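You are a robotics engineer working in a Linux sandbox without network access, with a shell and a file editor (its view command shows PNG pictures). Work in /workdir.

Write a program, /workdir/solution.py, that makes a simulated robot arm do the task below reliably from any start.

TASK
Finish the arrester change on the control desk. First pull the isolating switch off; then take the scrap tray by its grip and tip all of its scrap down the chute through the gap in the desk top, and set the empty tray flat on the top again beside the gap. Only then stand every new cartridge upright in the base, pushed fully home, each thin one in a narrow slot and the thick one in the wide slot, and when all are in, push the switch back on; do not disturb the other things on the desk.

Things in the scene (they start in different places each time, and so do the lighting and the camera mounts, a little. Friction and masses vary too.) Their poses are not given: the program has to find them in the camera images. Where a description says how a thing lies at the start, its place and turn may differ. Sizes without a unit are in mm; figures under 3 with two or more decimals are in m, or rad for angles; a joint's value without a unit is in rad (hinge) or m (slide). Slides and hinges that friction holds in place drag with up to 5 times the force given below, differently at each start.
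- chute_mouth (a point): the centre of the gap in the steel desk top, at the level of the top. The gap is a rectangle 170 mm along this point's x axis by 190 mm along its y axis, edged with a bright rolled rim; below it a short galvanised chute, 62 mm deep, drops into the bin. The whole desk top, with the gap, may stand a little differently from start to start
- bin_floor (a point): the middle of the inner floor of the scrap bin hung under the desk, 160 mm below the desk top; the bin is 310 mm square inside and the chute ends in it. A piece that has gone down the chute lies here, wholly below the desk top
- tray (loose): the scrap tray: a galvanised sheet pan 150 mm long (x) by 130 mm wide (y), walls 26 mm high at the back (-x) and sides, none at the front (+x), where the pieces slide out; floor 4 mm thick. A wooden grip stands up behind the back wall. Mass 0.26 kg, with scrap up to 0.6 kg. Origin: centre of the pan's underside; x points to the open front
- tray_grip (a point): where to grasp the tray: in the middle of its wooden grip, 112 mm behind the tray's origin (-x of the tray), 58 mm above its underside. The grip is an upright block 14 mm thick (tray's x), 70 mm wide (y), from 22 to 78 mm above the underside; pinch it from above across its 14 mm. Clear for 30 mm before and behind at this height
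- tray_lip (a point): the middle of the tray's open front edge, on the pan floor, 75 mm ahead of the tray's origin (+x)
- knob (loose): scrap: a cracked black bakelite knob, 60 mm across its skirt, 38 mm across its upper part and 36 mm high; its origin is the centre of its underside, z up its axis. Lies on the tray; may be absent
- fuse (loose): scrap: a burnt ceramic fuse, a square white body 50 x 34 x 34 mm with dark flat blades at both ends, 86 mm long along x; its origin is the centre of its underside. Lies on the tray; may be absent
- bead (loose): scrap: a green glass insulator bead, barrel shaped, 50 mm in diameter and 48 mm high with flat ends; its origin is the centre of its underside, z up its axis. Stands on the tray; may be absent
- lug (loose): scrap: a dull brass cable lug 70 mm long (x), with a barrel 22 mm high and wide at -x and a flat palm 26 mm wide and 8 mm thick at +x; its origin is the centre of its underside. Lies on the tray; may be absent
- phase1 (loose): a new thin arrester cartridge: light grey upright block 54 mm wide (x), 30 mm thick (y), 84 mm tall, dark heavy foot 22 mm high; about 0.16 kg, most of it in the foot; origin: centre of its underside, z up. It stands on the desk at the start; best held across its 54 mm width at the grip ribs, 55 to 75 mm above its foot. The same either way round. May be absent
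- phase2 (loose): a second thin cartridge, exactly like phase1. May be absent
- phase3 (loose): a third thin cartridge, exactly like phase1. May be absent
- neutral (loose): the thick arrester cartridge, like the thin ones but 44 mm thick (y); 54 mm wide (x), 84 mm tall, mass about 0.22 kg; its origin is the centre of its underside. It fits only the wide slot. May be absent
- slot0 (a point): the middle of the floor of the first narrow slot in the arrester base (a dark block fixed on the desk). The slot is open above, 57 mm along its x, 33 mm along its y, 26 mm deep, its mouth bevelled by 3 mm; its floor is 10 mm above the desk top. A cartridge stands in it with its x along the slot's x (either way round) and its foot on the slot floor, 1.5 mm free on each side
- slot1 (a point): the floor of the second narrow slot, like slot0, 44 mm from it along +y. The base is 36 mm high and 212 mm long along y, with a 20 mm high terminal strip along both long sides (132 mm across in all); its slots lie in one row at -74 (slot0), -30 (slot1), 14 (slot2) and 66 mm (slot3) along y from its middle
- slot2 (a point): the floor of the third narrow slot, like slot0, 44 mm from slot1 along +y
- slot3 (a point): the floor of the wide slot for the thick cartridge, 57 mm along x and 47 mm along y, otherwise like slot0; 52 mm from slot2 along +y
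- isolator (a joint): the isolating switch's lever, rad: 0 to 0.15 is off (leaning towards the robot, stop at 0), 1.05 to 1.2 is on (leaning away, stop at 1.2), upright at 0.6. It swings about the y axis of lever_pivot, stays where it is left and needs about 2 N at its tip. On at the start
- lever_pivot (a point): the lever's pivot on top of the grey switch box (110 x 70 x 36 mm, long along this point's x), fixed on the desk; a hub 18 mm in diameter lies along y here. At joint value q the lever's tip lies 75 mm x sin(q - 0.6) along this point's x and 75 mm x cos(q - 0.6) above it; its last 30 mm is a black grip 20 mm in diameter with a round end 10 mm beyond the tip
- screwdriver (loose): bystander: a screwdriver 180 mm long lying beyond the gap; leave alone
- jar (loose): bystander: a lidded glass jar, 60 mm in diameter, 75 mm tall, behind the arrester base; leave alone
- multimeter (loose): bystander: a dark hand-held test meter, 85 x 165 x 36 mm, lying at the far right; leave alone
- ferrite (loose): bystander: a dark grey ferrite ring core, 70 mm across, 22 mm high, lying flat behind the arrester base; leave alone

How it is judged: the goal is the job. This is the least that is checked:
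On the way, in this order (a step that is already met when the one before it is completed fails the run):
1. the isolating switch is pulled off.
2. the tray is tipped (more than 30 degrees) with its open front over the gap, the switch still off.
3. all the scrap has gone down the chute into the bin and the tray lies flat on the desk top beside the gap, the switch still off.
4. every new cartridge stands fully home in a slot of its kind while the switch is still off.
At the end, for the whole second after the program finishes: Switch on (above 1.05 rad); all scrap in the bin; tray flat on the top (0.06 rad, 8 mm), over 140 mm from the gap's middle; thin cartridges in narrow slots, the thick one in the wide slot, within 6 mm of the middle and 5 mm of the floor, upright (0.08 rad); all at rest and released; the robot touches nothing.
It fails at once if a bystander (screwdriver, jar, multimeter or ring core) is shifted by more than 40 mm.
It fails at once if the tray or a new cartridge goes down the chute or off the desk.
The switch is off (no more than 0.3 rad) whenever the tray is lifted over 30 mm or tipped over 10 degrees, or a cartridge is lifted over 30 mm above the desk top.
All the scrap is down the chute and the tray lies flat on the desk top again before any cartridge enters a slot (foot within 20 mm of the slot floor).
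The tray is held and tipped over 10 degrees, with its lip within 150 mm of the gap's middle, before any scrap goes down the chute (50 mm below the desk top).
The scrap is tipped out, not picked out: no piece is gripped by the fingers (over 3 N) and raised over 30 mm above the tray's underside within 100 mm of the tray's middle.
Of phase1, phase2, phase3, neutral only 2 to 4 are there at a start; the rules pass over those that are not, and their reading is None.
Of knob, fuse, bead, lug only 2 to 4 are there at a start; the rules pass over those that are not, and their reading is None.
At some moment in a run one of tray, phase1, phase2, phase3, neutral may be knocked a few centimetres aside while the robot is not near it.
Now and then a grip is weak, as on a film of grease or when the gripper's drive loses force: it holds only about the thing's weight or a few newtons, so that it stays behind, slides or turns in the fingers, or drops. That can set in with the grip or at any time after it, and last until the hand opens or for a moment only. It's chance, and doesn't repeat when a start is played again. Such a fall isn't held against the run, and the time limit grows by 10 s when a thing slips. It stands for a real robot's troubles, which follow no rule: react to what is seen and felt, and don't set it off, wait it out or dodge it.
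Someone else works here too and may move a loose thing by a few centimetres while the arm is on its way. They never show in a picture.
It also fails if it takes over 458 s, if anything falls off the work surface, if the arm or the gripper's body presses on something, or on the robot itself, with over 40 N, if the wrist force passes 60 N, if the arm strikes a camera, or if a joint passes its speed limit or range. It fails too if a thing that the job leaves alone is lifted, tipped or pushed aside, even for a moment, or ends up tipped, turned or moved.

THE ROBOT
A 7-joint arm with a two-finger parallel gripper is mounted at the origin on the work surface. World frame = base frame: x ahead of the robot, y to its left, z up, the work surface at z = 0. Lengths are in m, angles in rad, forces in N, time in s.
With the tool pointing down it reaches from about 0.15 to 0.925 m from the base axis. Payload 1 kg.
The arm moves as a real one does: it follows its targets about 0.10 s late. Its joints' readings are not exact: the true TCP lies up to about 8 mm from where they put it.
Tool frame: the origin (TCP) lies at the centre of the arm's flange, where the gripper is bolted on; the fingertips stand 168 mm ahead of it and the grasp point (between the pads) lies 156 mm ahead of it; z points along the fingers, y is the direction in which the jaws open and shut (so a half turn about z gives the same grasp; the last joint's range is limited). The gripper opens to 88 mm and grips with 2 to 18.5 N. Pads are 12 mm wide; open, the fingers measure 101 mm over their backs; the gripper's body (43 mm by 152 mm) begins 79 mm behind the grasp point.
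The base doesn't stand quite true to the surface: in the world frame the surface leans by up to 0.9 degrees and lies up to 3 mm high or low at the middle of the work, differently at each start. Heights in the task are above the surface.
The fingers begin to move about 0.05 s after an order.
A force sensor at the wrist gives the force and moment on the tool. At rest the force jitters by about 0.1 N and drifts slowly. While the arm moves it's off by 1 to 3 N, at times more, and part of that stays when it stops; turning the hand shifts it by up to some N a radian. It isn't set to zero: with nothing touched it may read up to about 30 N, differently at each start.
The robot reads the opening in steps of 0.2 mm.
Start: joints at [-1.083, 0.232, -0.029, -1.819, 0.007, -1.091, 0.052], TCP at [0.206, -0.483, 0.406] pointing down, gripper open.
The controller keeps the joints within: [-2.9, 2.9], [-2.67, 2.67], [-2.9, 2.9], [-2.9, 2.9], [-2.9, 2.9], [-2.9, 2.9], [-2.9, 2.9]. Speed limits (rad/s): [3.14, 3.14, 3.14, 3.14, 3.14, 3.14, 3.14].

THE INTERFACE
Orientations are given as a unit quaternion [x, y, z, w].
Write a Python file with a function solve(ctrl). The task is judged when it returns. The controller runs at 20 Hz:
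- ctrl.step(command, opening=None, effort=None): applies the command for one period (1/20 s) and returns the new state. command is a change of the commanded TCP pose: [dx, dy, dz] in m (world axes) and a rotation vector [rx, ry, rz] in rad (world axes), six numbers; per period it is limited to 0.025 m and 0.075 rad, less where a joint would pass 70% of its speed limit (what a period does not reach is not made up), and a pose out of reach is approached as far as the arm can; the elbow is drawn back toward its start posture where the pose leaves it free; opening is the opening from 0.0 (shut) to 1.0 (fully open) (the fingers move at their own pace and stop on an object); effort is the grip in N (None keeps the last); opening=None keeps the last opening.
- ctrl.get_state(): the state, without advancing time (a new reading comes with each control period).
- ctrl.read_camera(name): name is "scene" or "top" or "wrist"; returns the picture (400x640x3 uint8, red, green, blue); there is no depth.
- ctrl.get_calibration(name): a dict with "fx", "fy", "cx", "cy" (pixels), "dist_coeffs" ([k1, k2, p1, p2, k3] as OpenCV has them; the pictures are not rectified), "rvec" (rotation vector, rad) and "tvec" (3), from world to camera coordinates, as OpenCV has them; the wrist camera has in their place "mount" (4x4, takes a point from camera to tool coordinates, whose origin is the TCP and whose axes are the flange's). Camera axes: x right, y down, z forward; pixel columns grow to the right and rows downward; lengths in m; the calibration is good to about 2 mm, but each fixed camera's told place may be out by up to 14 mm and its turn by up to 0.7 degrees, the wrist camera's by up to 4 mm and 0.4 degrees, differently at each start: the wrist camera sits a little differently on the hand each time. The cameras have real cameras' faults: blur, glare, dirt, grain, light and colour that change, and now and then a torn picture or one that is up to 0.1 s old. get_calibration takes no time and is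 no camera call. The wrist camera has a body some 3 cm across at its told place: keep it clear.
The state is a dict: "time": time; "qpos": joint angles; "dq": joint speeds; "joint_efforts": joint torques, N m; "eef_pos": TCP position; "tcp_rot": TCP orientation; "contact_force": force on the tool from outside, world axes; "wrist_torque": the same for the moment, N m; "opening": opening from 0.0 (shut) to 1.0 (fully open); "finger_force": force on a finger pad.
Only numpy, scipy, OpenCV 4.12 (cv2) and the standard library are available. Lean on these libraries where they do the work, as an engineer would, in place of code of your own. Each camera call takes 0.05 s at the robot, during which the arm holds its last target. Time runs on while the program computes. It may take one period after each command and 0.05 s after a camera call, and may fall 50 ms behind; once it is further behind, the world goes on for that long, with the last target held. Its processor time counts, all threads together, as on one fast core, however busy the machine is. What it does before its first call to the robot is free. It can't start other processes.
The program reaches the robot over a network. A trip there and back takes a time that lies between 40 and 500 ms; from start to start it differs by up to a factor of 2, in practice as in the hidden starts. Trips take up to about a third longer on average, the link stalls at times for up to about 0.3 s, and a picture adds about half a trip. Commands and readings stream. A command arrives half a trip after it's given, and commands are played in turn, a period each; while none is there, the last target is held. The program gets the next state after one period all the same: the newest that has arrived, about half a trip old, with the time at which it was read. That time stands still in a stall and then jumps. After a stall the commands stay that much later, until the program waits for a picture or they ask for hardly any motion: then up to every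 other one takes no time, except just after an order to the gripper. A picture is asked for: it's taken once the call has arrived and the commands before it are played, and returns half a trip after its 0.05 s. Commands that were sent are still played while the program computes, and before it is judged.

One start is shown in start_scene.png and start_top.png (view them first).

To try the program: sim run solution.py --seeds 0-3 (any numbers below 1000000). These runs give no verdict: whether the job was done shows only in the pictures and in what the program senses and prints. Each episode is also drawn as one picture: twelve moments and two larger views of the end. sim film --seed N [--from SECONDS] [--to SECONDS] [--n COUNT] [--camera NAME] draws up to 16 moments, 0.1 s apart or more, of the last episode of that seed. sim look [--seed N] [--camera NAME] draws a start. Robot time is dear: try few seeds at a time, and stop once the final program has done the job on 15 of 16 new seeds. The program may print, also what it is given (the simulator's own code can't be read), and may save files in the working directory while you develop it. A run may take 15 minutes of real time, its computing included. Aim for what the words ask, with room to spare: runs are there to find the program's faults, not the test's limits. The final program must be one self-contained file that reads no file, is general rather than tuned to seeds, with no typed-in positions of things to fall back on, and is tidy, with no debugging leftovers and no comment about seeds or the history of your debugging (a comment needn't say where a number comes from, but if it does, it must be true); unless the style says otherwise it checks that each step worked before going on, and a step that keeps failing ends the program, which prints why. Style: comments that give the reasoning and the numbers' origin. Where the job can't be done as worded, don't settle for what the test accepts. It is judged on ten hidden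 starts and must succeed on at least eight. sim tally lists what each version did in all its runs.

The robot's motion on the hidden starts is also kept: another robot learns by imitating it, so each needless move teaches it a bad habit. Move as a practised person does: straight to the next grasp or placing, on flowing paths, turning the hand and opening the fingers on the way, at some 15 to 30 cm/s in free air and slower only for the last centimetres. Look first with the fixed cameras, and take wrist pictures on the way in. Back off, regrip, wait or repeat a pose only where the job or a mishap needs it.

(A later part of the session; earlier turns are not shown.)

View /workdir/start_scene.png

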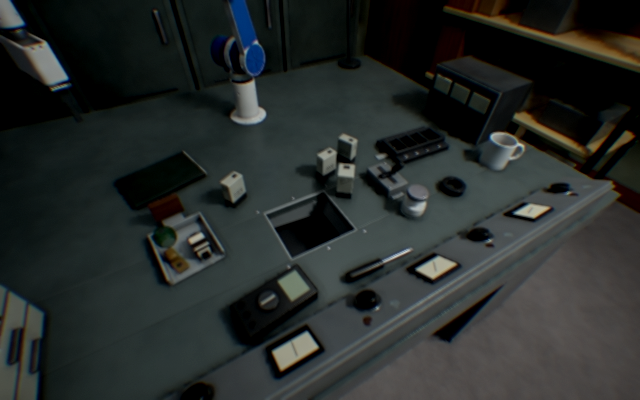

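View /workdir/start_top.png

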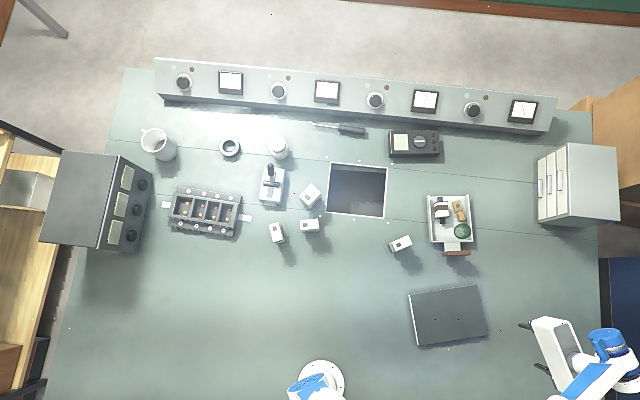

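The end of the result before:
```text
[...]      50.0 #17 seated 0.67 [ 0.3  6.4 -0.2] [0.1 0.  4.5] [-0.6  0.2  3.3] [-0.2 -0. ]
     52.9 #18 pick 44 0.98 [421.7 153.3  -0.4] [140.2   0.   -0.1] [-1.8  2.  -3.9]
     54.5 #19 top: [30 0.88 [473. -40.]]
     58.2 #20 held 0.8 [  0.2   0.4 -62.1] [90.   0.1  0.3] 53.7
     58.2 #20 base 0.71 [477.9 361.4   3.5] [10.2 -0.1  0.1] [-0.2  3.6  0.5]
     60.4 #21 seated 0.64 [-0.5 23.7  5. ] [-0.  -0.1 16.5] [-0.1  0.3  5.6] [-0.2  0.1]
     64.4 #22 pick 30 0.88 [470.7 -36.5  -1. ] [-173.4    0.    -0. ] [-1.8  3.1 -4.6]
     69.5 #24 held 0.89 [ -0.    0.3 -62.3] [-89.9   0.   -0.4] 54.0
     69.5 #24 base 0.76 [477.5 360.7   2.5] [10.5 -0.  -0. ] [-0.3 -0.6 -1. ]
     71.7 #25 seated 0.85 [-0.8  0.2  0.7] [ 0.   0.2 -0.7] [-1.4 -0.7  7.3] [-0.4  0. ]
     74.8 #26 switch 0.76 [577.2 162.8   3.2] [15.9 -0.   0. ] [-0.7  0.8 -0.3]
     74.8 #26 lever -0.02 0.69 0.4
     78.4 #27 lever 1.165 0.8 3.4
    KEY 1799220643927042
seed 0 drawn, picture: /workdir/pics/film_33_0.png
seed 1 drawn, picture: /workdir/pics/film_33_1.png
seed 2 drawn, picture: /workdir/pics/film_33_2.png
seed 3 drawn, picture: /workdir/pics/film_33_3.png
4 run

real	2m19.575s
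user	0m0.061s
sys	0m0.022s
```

```bash
cd /workdir; python3 dev/show.py 0 2 4 6 7 8 5; cp pics/a.png pics/b.png; python3 dev/show.py 3 10 11 12 13 16 17 20 21 25; python3 dev/plot.py 1 35.8 37.6 1; python3 dev/plot.py 1 49.8 51.2 1;  python3 dev/plot.py 3 32.7 34.5 2
```

View /workdir/pics/b.png

View /workdir/pics/a.png

```text
36.38 [438.8 200.4  67.5] [92.  -0.1 -0.1] F [-0.9  2.2  1.5] M [-6.   3.3 -0.6] op 53.7 ff 18.5 
36.41 [438.7 200.4  67.5] [92.  -0.1 -0. ] F [-1.1  2.2  1. ] M [-5.5  7.8 -0.5] op 53.7 ff 11.6 
36.44 [438.7 200.4  67.5] [92.  -0.1 -0. ] F [-1.2  2.   0.9] M [-7.7  7.1  0.2] op 54.0 ff 9.7 
36.49 [438.7 200.4  67.5] [92.  -0.1 -0. ] F [-1.1  2.1  0.9] M [-6.8  7.9  1.1] op 54.0 ff 9.2 
36.57 [438.7 200.4  67.5] [92.  -0.1 -0. ] F [-1.   2.1  1. ] M [-7.5  7.3 -0. ] op 54.0 ff 9.1 
36.62 [438.7 200.4  67.5] [92.  -0.1 -0. ] F [-1.2  2.   0.9] M [-7.9  7.4  1. ] op 54.0 ff 9.1 
36.67 [438.7 200.4  67.5] [92.  -0.1 -0. ] F [-1.   2.1  0.9] M [-7.6  7.4  0. ] op 54.0 ff 9.1 
36.73 [438.7 200.4  67.5] [92.  -0.1 -0. ] F [-0.8  2.4  0.6] M [-5.6  2.1 -1.4] op 54.0 ff 9.1 
36.74 [438.7 200.4  67.5] [92.  -0.1 -0. ] F [-0.8  2.1  0.6] M [-5.6  1.9 -1. ] op 54.0 ff 9.1 
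36.79 [438.6 200.3  67.5] [92.  -0.1 -0. ] F [-0.8  2.  -0.2] M [-6.3 -4.4 -1. ] op 54.0 ff 9.1 
36.88 [437.4 199.9  67.9] [92.   0.   0.2] F [-0.9  2.  -0.9] M [-6.6 -1.6 -1.1] op 54.0 ff 9.1 
36.92 [436.3 199.6  69.8] [92.1  0.1  0.3] F [-0.9  2.1 -1.3] M [-6.5 -3.3 -1.6] op 54.0 ff 9.1 
36.97 [435.9 199.5  73. ] [92.1  0.1  0.4] F [-1.6  2.6 -0.7] M [-7.5 -2.4 -0.5] op 54.0 ff 9.1 
37.02 [435.9 199.8  78.8] [92.1  0.1  0.4] F [-1.5  1.5 -0.4] M [-10.9   6.3  -1.1] op 54.0 ff 9.1 
37.07 [436.5 200.9  86.1] [92.1  0.1  0.3] F [-1.6  1.7 -1.5] M [-9.6  2.  -1.1] op 53.7 ff 9.1 
37.12 [437.3 203.5  94. ] [92.1  0.1  0.3] F [-1.3  1.5 -2.1] M [-10.1   3.5  -1.6] op 53.7 ff 9.1 
37.17 [438.4 207.3 101.9] [92.2  0.1  0.2] F [-0.7  2.7  0.3] M [-9.1  1.2 -0.4] op 47.0 ff 0.0 
37.22 [440.  213.3 109.4] [92.4  0.1  0.1] F [-0.9  1.   0.1] M [-11.    0.7  -0.8] op 28.4 ff 0.0 
37.26 [441.2 220.2 115.1] [92.6  0.   0. ] F [-2.   2.4  0.7] M [-10.5   0.6  -1.1] op 13.4 ff 0.0 
37.30 [442.4 228.6 120.3] [93.  0.  0.] F [-0.4  2.1 -0.7] M [-8.2  1.1 -0.7] op 5.6 ff 0.0 
37.35 [443.8 240.  126.3] [93.4  0.   0. ] F [-0.9  3.  -0.5] M [-7.6  0.8 -0.5] op 2.0 ff 0.0 ORDER 1.00
37.42 [445.9 256.3 134.5] [94.1 -0.  -0.1] F [-0.1  3.4  1.6] M [-7.9  0.3 -0.3] op 0.4 ff 0.0 
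37.47 [447.4 268.7 140.3] [94.6 -0.1 -0.1] F [-0.6  2.4  0.7] M [-7.1  0.8 -0.8] op 0.4 ff 0.0 
37.52 [449.1 283.1 146.8] [95.2 -0.1 -0.1] F [-0.3  2.2 -0.5] M [-6.6  0.9 -0.1] op 0.4 ff 0.0 
37.58 [450.7 295.3 152.2] [95.7 -0.1 -0.1] F [-0.   2.5  0.2] M [-5.5  1.4 -0.6] op 0.4 ff 0.0 
50.10 [470.5  84.3  65.8] [12.  0. -0.] F [ 0.7  1.6 -1.5] M [ 0.1 -0.1 -7.3] op 53.7 ff 18.5 
50.16 [470.3  84.3  65.8] [12.  0. -0.] F [ 0.4  1.4 -1.1] M [ 0.4  2.4 -6.1] op 53.7 ff 18.5 
50.21 [470.3  84.3  65.9] [11.9  0.  -0. ] F [ 0.3  1.3 -0.7] M [-2.1  4.1 -5.8] op 53.7 ff 10.5 
50.25 [470.3  84.3  66. ] [12.  0. -0.] F [ 0.6  1.4 -0.6] M [-2.2  4.6 -5.8] op 54.0 ff 9.8 
50.29 [470.4  84.3  66.1] [12.  0. -0.] F [ 0.1  1.5 -0.6] M [-1.7  4.6 -6. ] op 54.0 ff 9.7 
50.34 [470.4  84.3  66.2] [12. -0. -0.] F [ 0.2  1.4 -0.8] M [-1.5  4.7 -6.2] op 54.0 ff 9.7 
50.38 [470.4  84.3  66.3] [12. -0. -0.] F [ 0.2  1.3 -0.5] M [-1.7  4.6 -6.1] op 54.0 ff 9.7 
50.43 [470.5  84.3  66.4] [11.9 -0.  -0. ] F [ 0.2  1.7 -0.4] M [ 0.3  8.2 -5.9] op 54.0 ff 9.7 
50.48 [470.7  84.4  66.6] [12. -0. -0.] F [ 0.4  1.2 -0.4] M [-2.6  5.2 -5.5] op 54.0 ff 9.7 
50.52 [470.6  84.4  67.3] [12. -0. -0.] F [ 0.6  1.1 -0.6] M [-5.7  0.7 -5.7] op 54.0 ff 9.7 
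50.60 [469.8  84.3  70.1] [12.   0.1 -0. ] F [ 1.4  0.9 -1.3] M [-4.6  0.2 -7.2] op 54.0 ff 9.7 
50.65 [469.1  84.1  73.8] [11.9  0.2 -0. ] F [ 0.7  1.6 -0.8] M [-6.4  1.4 -6.2] op 54.0 ff 9.7 
50.69 [469.   84.1  78.3] [11.8  0.2 -0. ] F [ 0.8  1.1 -1.4] M [-2.2  3.9 -5.6] op 54.0 ff 9.7 
50.74 [469.3  85.1  85.1] [11.5  0.1 -0. ] F [ 0.7 -0.4 -1.5] M [-15.3   0.3  -6.6] op 53.7 ff 9.7 
50.80 [469.6  88.5  93.8] [10.7  0.1  0. ] F [ 0.5  1.  -1.1] M [-15.1   1.4  -4.9] op 53.7 ff 9.7 
50.85 [469.8  93.1 101.3] [ 9.6 -0.   0. ] F [1.1 0.9 0.4] M [-6.6  1.8 -6.2] op 47.0 ff 0.0 
50.89 [469.8  98.8 107.2] [ 8.2 -0.1  0.1] F [1.4 1.5 1.5] M [-5.7  2.5 -6.9] op 31.4 ff 0.0 
50.93 [469.6 106.  112.4] [ 6.5 -0.1  0.1] F [1.9 1.8 1.4] M [-5.5  3.  -6.2] op 16.0 ff 0.0 
50.98 [469.  116.3 118. ] [ 4.2 -0.1  0.1] F [-0.7  1.3  1.4] M [-4.5  2.1 -6.9] op 5.6 ff 0.0 
51.04 [468.1 130.1 123.8] [ 1.1 -0.1  0.1] F [-0.3  0.5  0.6] M [-4.1  2.7 -5.8] op 1.7 ff 0.0 ORDER 1.00
51.09 [467.2 142.6 128.5] [-1.7 -0.1  0.1] F [0.9 2.  0.2] M [-2.4  4.1 -6.1] op 0.7 ff 0.0 
51.16 [466.  159.6 134.6] [-5.5 -0.1  0.1] F [-1.7  2.1 -0.5] M [-1.5  3.9 -6.4] op 0.4 ff 0.0 
32.70 [473.1 371.3 132.1] [-79.2  -0.1  -0. ] F [ 0.2 -0.2 -1.7] M [ 1.2  1.1 -0. ] op 54.0 ff 10.0 
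32.80 [473.6 371.6 130.9] [-79.2  -0.1   0.1] F [-0.2 -0.2 -1.4] M [0.3 0.9 1.1] op 54.0 ff 10.0 
32.90 [474.9 372.5 126.8] [-79.4  -0.    0.2] F [ 0.3 -0.6 -1.6] M [0.7 1.9 0.5] op 54.0 ff 10.0 
32.98 [475.9 373.1 121.6] [-79.6  -0.    0.3] F [ 0.  -0.8 -1.7] M [ 2.2 -0.   0.7] op 54.0 ff 10.0 
33.10 [476.1 373.  111.3] [-79.8  -0.1   0.2] F [-0.  -0.5 -1.7] M [ 1.1 -0.   0.5] op 54.0 ff 10.0 
33.20 [476.1 372.8 104.7] [-79.9  -0.2   0.2] F [-0.5 -0.1 -1.9] M [2.1 0.9 1.5] op 54.0 ff 10.0 
33.26 [476.  372.8 101.9] [-79.9  -0.2   0.2] F [ 0.5 -0.3 -1.6] M [1.1 1.3 1.9] op 54.0 ff 10.0 
33.38 [475.6 375.5  99.9] [-79.9   0.    0.3] F [-5.7  0.5 10.9] M [ 12.  106.    0.5] op 54.0 ff 10.0 
33.48 [474.8 379.   96.1] [-79.7   0.3   0.4] F [-7.   2.9 13.6] M [ 47.6 135.6  -1.6] op 54.0 ff 10.0 
33.59 [474.1 382.   90.5] [-79.5   0.5   0.5] F [-6.6  4.  12.9] M [ 73.9 129.   -2.9] op 54.0 ff 10.0 
33.64 [473.9 382.9  88.1] [-79.5   0.5   0.5] F [-6.6  5.9 12.9] M [ 86.2 127.5  -4.3] op 54.0 ff 10.0
```

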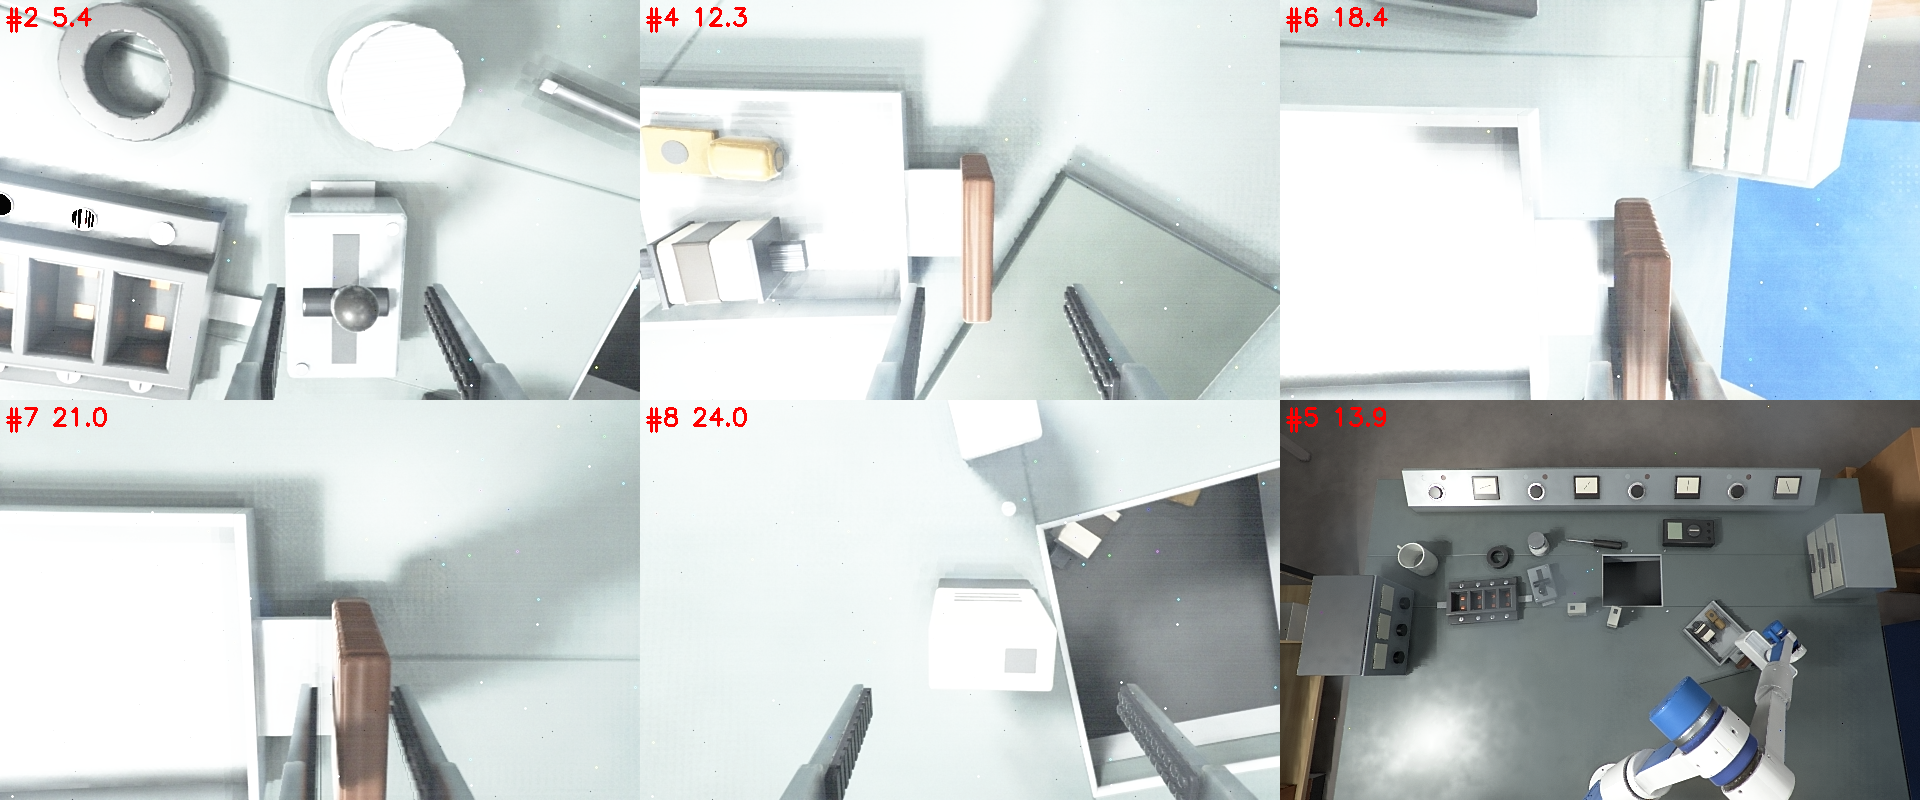

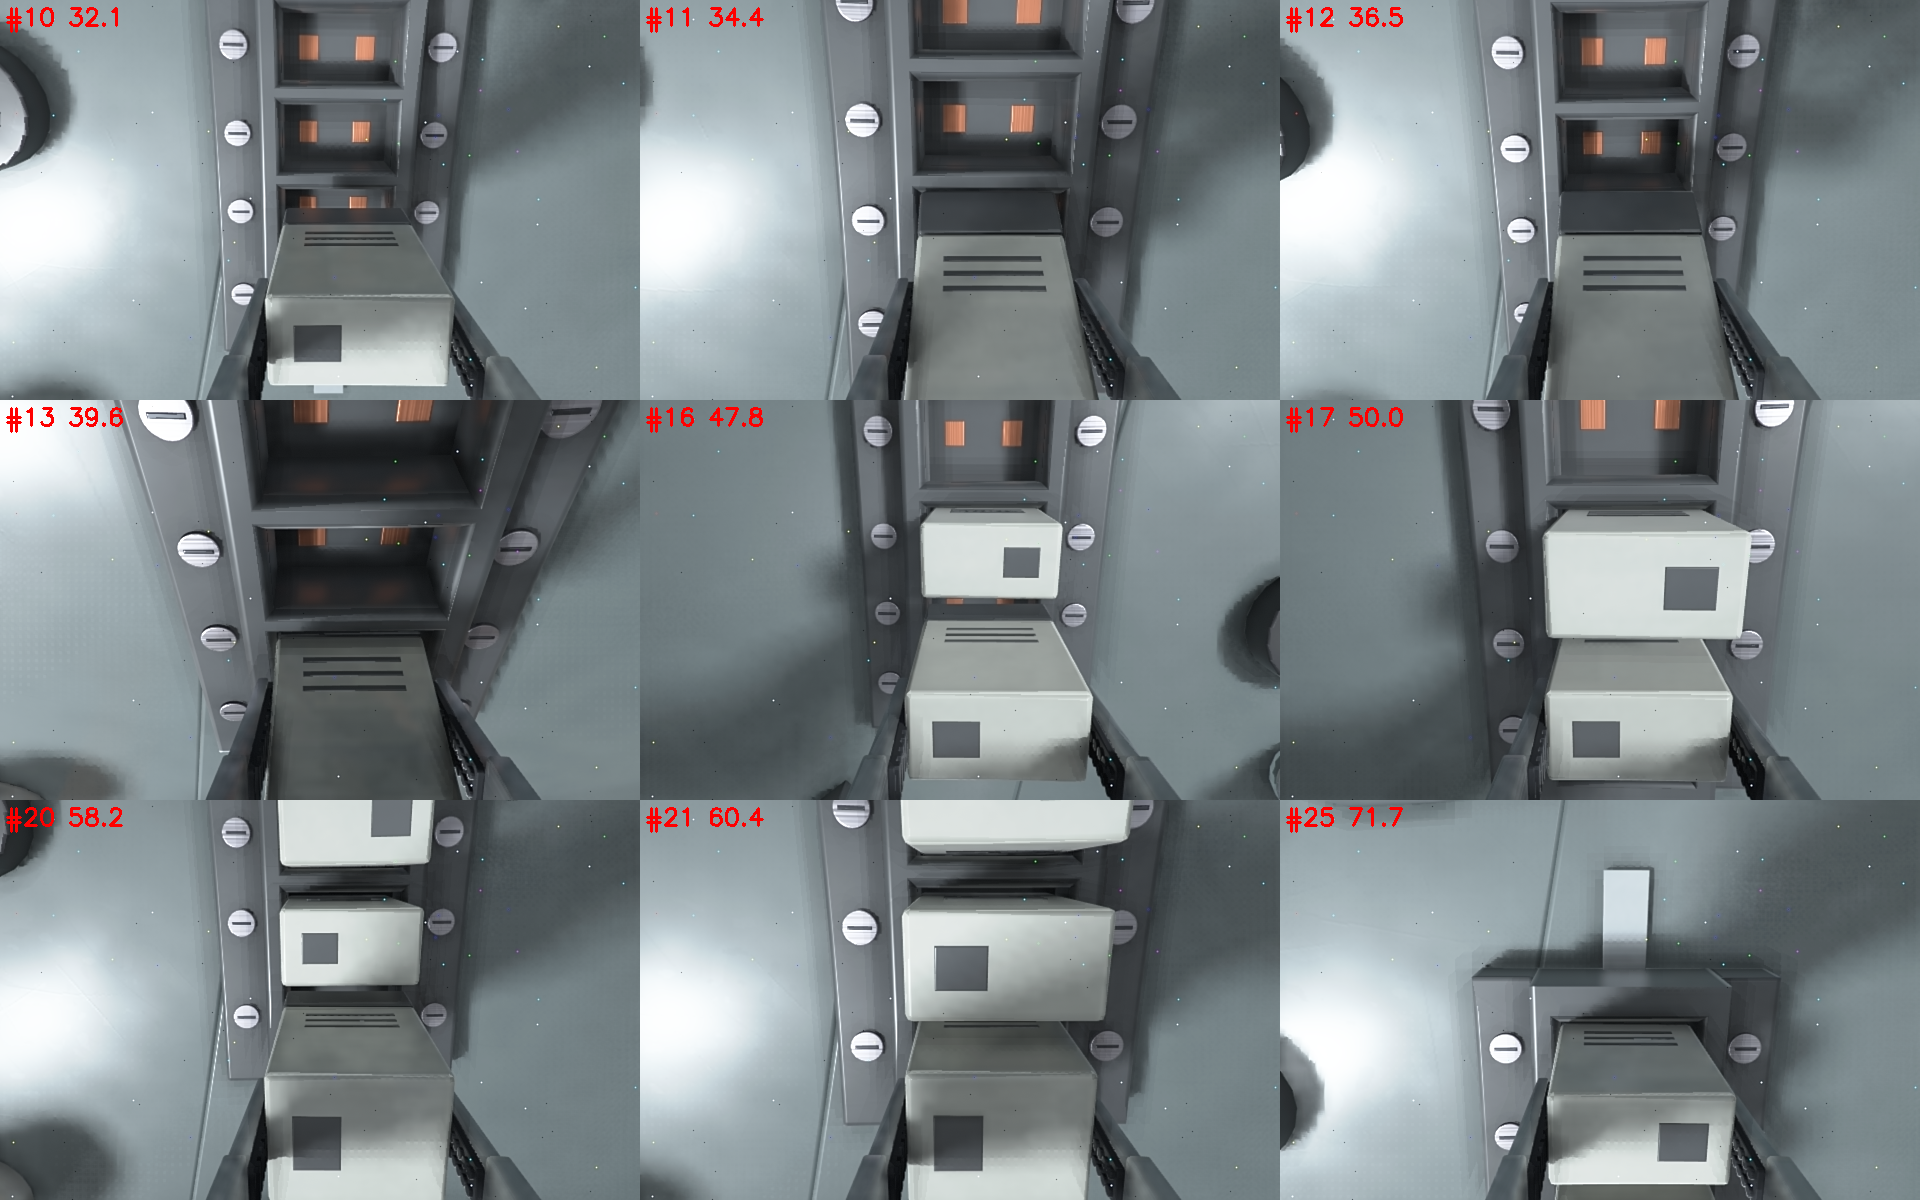

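```bash
cd /workdir; cat > dev/t5.py <<'E'
from off import *
def calib(r):
    a=Arm(Fake(r,1)); a.calibrate_wrist_camera(); return a.wrist_camera
def wv(r,i,cam):
    a=Arm(Fake(r,i)); a.wrist_camera=cam; return a.look(0),a
if __name__=='__main__':
  ims=[]
  for s,b,idx in ((3,P(478,359.5,3,10),(10,11,12,16,17,20,21,24,25)),(1,P(456,417,6,9.4),(10,11,16,17,22,23,26,27)),(2,P(442.6,338.4,7.5,-7.4),(10,11,14,15))):
    r=run(s); cam=calib(r)
    for i in idx:
        v,a=wv(r,i,cam); v.blocked+=[(a.hand,block(0,0,-66,22,48,58))]
        T=find_near(v,BASE,b,.01,.01,.002).pose
        for k in range(2): m=refine(v,BASE,T,(.012,.012,.03,.01,.01,.005),(4,2,2)); T=m.pose
        k=r['pics'][i][3]; last=r['steps'][k-1][3]
        print(s,i,round(m.score,2),show(m.pose),'hand',show(a.hand),'dq',np.abs(a.state['dq']).max().round(3))
        if s==3 and i in(10,12,16,20): im=big(v,3); draw(im,v,BASE,m.pose,3); ims.append(im[:900,560:1500])
  save('a',tile(ims,2))
E
python3 dev/t5.py
```

View /workdir/pics/a.png

```text
fingers 0.91 [-2.1  1.1 -2.3] [-0. -0. -0.]
3 10 0.8 [479.1 360.3   3.6] [10.  -0.7  0.8] hand [473.2 371.  132.7] [-79.2  -0.1   0. ] dq 0.006
3 11 0.85 [478.4 360.9   3.6] [10.1 -0.8  0.5] hand [473.6 384.6  79.4] [-79.4   0.6   0.6] dq 0.003
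3 12 0.78 [477.8 361.4   3.6] [10.3 -0.8  0.6] hand [476.9 362.2 111.7] [-79.9   4.8   0.2] dq 0.01
3 16 0.66 [478.2 357.8   3.1] [ 9.9 -0.3  0.1] hand [482.5 331.6 131.8] [100.3  -0.1  -0. ] dq 0.006
3 17 0.62 [477.9 358.4   3.9] [ 9.9 -0.4  0.2] hand [482.6 327.3  76.7] [99.9 -0.3 -0. ] dq 0.003
3 20 0.51 [477.9 361.5   3.8] [10.2 -0.3  0.4] hand [466.9 422.4 131.7] [-80.1  -0.1  -0. ] dq 0.001
3 21 0.56 [477.9 360.8   3.1] [10.2 -0.7  0.3] hand [465.8 426.5  74.9] [-79.8  -0.2   0.2] dq 0.002
3 24 0.8 [476.9 360.9   1.3] [10.7  0.2  0. ] hand [491.  288.1 132.3] [-79.8  -0.1   0. ] dq 0.002
3 25 0.83 [478.7 360.6   3.5] [10.2 -0.7 -0.1] hand [490.9 287.6  75. ] [-79.5  -0.5   0.1] dq 0.003
fingers 0.87 [-0.1 -1.7 -1.3] [-0. -0. -0.]
1 10 0.83 [456.1 416.4   6.1] [9.4 0.  0.3] hand [450.5 428.4 129.6] [99.9 -0.  -0. ] dq 0.006
1 11 0.81 [456.1 416.7   6.5] [9.4 0.1 0. ] hand [454.3 430.5  78.5] [99.4 -0.3 -0.1] dq 0.003
1 16 0.7 [455.9 416.5   6.1] [9.4 0.1 0. ] hand [460.8 386.7 134.3] [99.4 -0.   0. ] dq 0.004
1 17 0.66 [456.2 416.7   6.2] [9.4 0.2 0.1] hand [461.6 386.4  77.4] [99.4 -0.4 -0. ] dq 0.004
1 22 0.56 [456.  419.3   6.7] [9.4 0.4 0.1] hand [445.2 481.5 134.1] [-80.6  -0.1  -0. ] dq 0.006
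1 23 0.55 [456.3 419.5   6.3] [ 9.4 -0.1  0.4] hand [446.4 486.6  77.8] [-80.7  -1.4   0.2] dq 0.003
1 26 0.8 [456.4 418.6   6.3] [ 9.5  0.3 -0.2] hand [467.9 346.1 135.1] [-80.6  -0.    0. ] dq 0.005
1 27 0.85 [456.5 418.9   5.9] [ 9.5  0.4 -0. ] hand [467.9 346.8  77.1] [-80.5  -0.7  -0. ] dq 0.003
fingers 0.89 [ 1.4  1.5 -0.7] [-0. -0. -0.]
2 10 0.9 [442.8 338.8   7.7] [-7.4 -0.2  0.7] hand [442.6 354.2 133.7] [83.1 -0.1 -0. ] dq 0.012
2 11 0.9 [442.4 339.    7.8] [-7.4 -0.4  0.6] hand [444.2 351.4  81.4] [82.7 -0.7 -0.1] dq 0.004
2 14 0.75 [442.5 338.3   6.8] [-7.4 -0.4  0.5] hand [438.5 308.4 136.3] [82.6 -0.1  0. ] dq 0.004
2 15 0.75 [442.7 338.6   7.2] [-7.3 -0.8  0.3] hand [438.8 308.5  80.4] [82.6 -0.3 -0.2] dq 0.008
```

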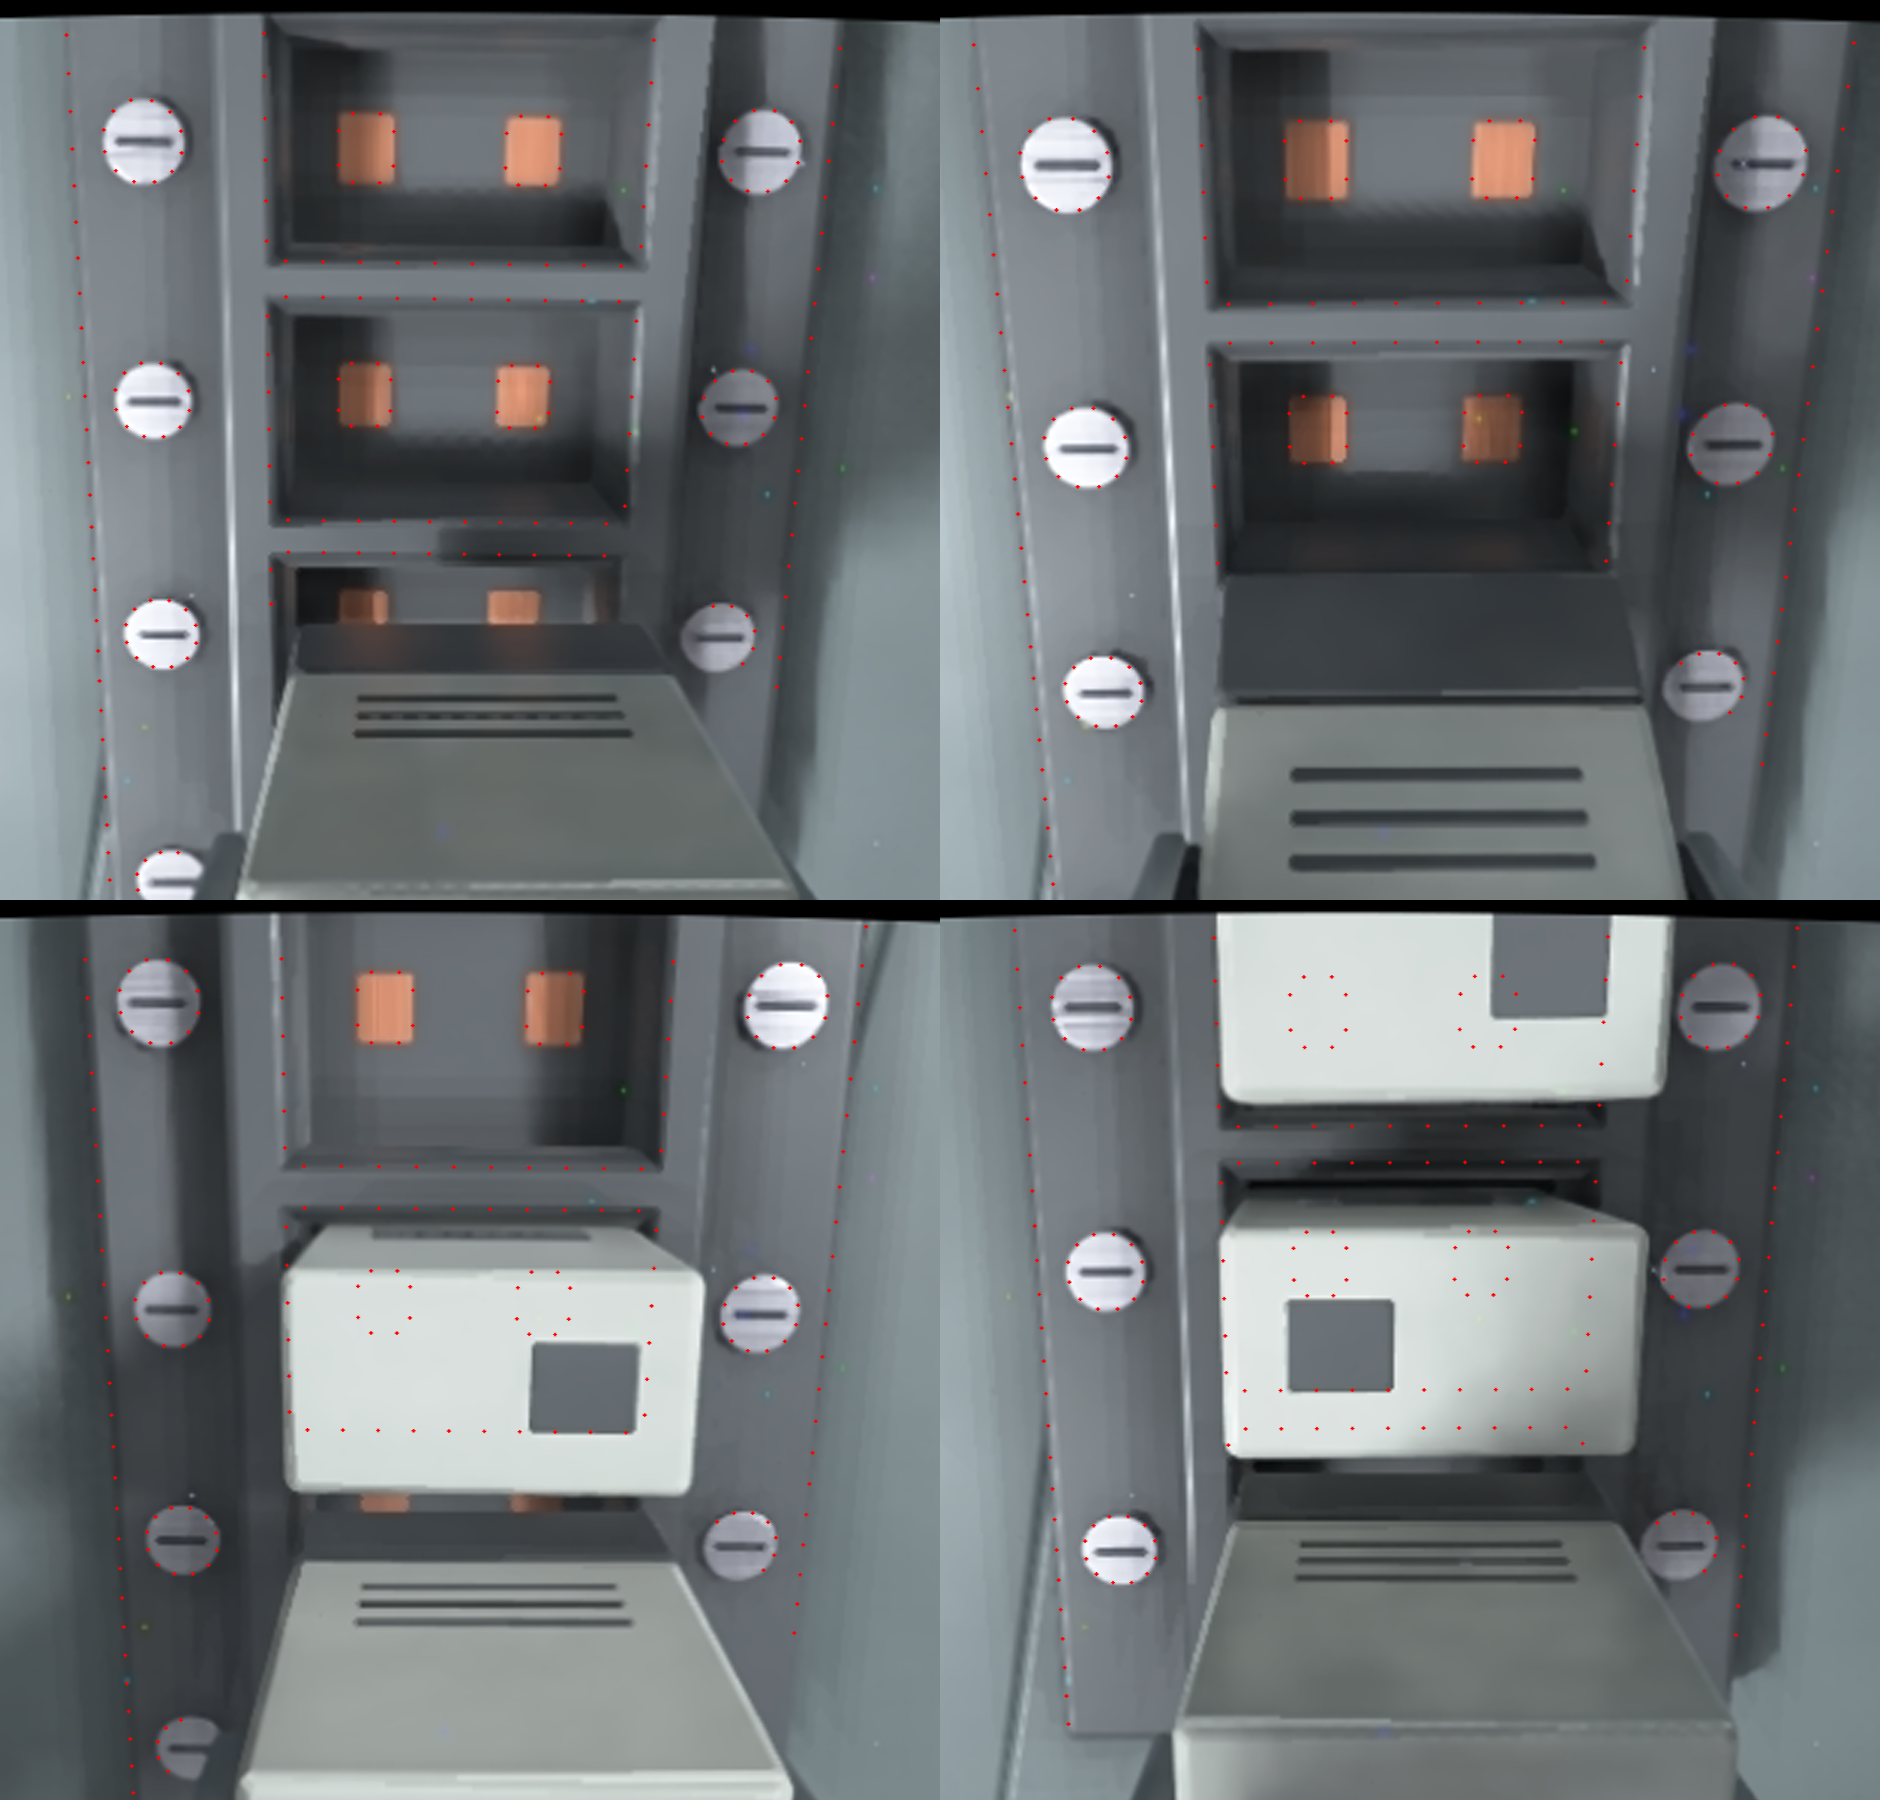

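```bash
cd /workdir; sim film --seed 3 --from 33.1 --to 33.4 --n 4 --camera wrist;  python3 dev/plot.py 3 33.1 33.5 1; python3 dev/plot.py 2 35.5 37 1
```

```text
picture: /workdir/pics/part_1_3.png
33.10 [476.1 373.  111.3] [-79.8  -0.1   0.2] F [-0.  -0.5 -1.7] M [ 1.1 -0.   0.5] op 54.0 ff 10.0 
33.15 [476.1 372.9 107.7] [-79.9  -0.2   0.2] F [-0.2 -0.5 -2.2] M [1.2 0.5 0.1] op 54.0 ff 10.0 
33.20 [476.1 372.8 104.7] [-79.9  -0.2   0.2] F [-0.5 -0.1 -1.9] M [2.1 0.9 1.5] op 54.0 ff 10.0 
33.21 [476.1 372.9 104.2] [-79.9  -0.2   0.2] F [-0.4  0.1 -2.2] M [1.5 1.  0.6] op 54.0 ff 10.0 
33.26 [476.  372.8 101.9] [-79.9  -0.2   0.2] F [ 0.5 -0.3 -1.6] M [1.1 1.3 1.9] op 54.0 ff 10.0 
33.31 [476.  373.4 101.1] [-79.9  -0.1   0.2] F [-3.1 -0.1  8.7] M [-1.8 54.3  2. ] op 54.0 ff 10.0 
33.38 [475.6 375.5  99.9] [-79.9   0.    0.3] F [-5.7  0.5 10.9] M [ 12.  106.    0.5] op 54.0 ff 10.0 
33.42 [475.3 377.4  98.3] [-79.8   0.2   0.3] F [-6.4  1.2 11.9] M [ 29.2 125.3   0.4] op 54.0 ff 10.0 
33.48 [474.8 379.   96.1] [-79.7   0.3   0.4] F [-7.   2.9 13.6] M [ 47.6 135.6  -1.6] op 54.0 ff 10.0 
35.54 [440.1 309.5 127.9] [82.6 -0.3 -0.2] F [-0.8  1.1 -1.5] M [ 1.3 21.9 -5.2] op 54.0 ff 10.0 
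35.59 [439.6 309.2 123.6] [82.6 -0.3 -0.1] F [-1.2  0.5 -1.3] M [ 0.7 23.  -5.3] op 54.0 ff 10.0 
35.64 [439.2 308.7 119.2] [82.6 -0.2 -0.1] F [-0.4  0.8 -1.6] M [-0.2 22.4 -5.2] op 54.0 ff 10.0 
35.68 [438.8 308.5 115.7] [82.6 -0.2 -0.1] F [-0.1  0.6 -2. ] M [ 0.8 23.2 -5.7] op 54.0 ff 10.0 
35.73 [438.6 308.3 112.2] [82.6 -0.2 -0. ] F [-0.4  0.4 -2.3] M [-0.3 23.  -4.8] op 54.0 ff 10.0 
35.79 [438.6 308.3 108.8] [82.6 -0.2 -0. ] F [-0.3  0.6 -1. ] M [ 0.3 22.8 -5.1] op 54.0 ff 10.0 
35.84 [438.7 308.3 106.2] [82.6 -0.2 -0. ] F [-0.5  0.5 -1.6] M [-0.5 23.3 -6.2] op 54.0 ff 10.0 
35.89 [438.8 308.4 103.8] [82.6 -0.2 -0.1] F [-0.3  0.5 -1.6] M [-0.2 22.6 -4.7] op 54.0 ff 10.0 
35.91 [438.8 308.4 102.9] [82.6 -0.2 -0.1] F [-0.3  0.9 -1.8] M [-0.  23.5 -4.4] op 54.0 ff 10.0 
35.95 [438.8 308.4 100.8] [82.6 -0.2 -0.1] F [-0.7  0.  -2.2] M [-0.2 22.7 -5.5] op 54.0 ff 10.0 
36.04 [438.8 308.4  95.9] [82.6 -0.2 -0.1] F [-1.   0.8 -1.4] M [ 1.  22.7 -4.7] op 54.0 ff 10.0 
36.09 [438.7 308.4  93.1] [82.6 -0.2 -0.1] F [-1.1  0.9 -2. ] M [ 1.2 23.6 -5. ] op 54.0 ff 10.0 
36.14 [438.7 308.3  90.3] [82.6 -0.2 -0.1] F [-1.2  1.  -1.8] M [ 0.2 21.9 -6. ] op 54.0 ff 10.0 
36.18 [438.6 308.3  88.1] [82.6 -0.2 -0.1] F [-0.7  1.  -1.5] M [ 0.4 23.1 -5.1] op 54.0 ff 10.0 
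36.24 [438.6 308.3  85.4] [82.6 -0.2 -0.1] F [-0.5  0.6 -1.7] M [ 0.1 22.5 -6. ] op 54.0 ff 10.0 
36.29 [438.5 308.2  83.4] [82.6 -0.2 -0. ] F [-0.9  0.7 -1.9] M [-0.2 24.1 -5.1] op 54.0 ff 10.0 
36.34 [438.5 308.2  81.9] [82.6 -0.2 -0. ] F [-0.9  0.6 -1.5] M [ 0.1 23.  -5.5] op 54.0 ff 10.0
```

View /workdir/pics/part_1_3.png

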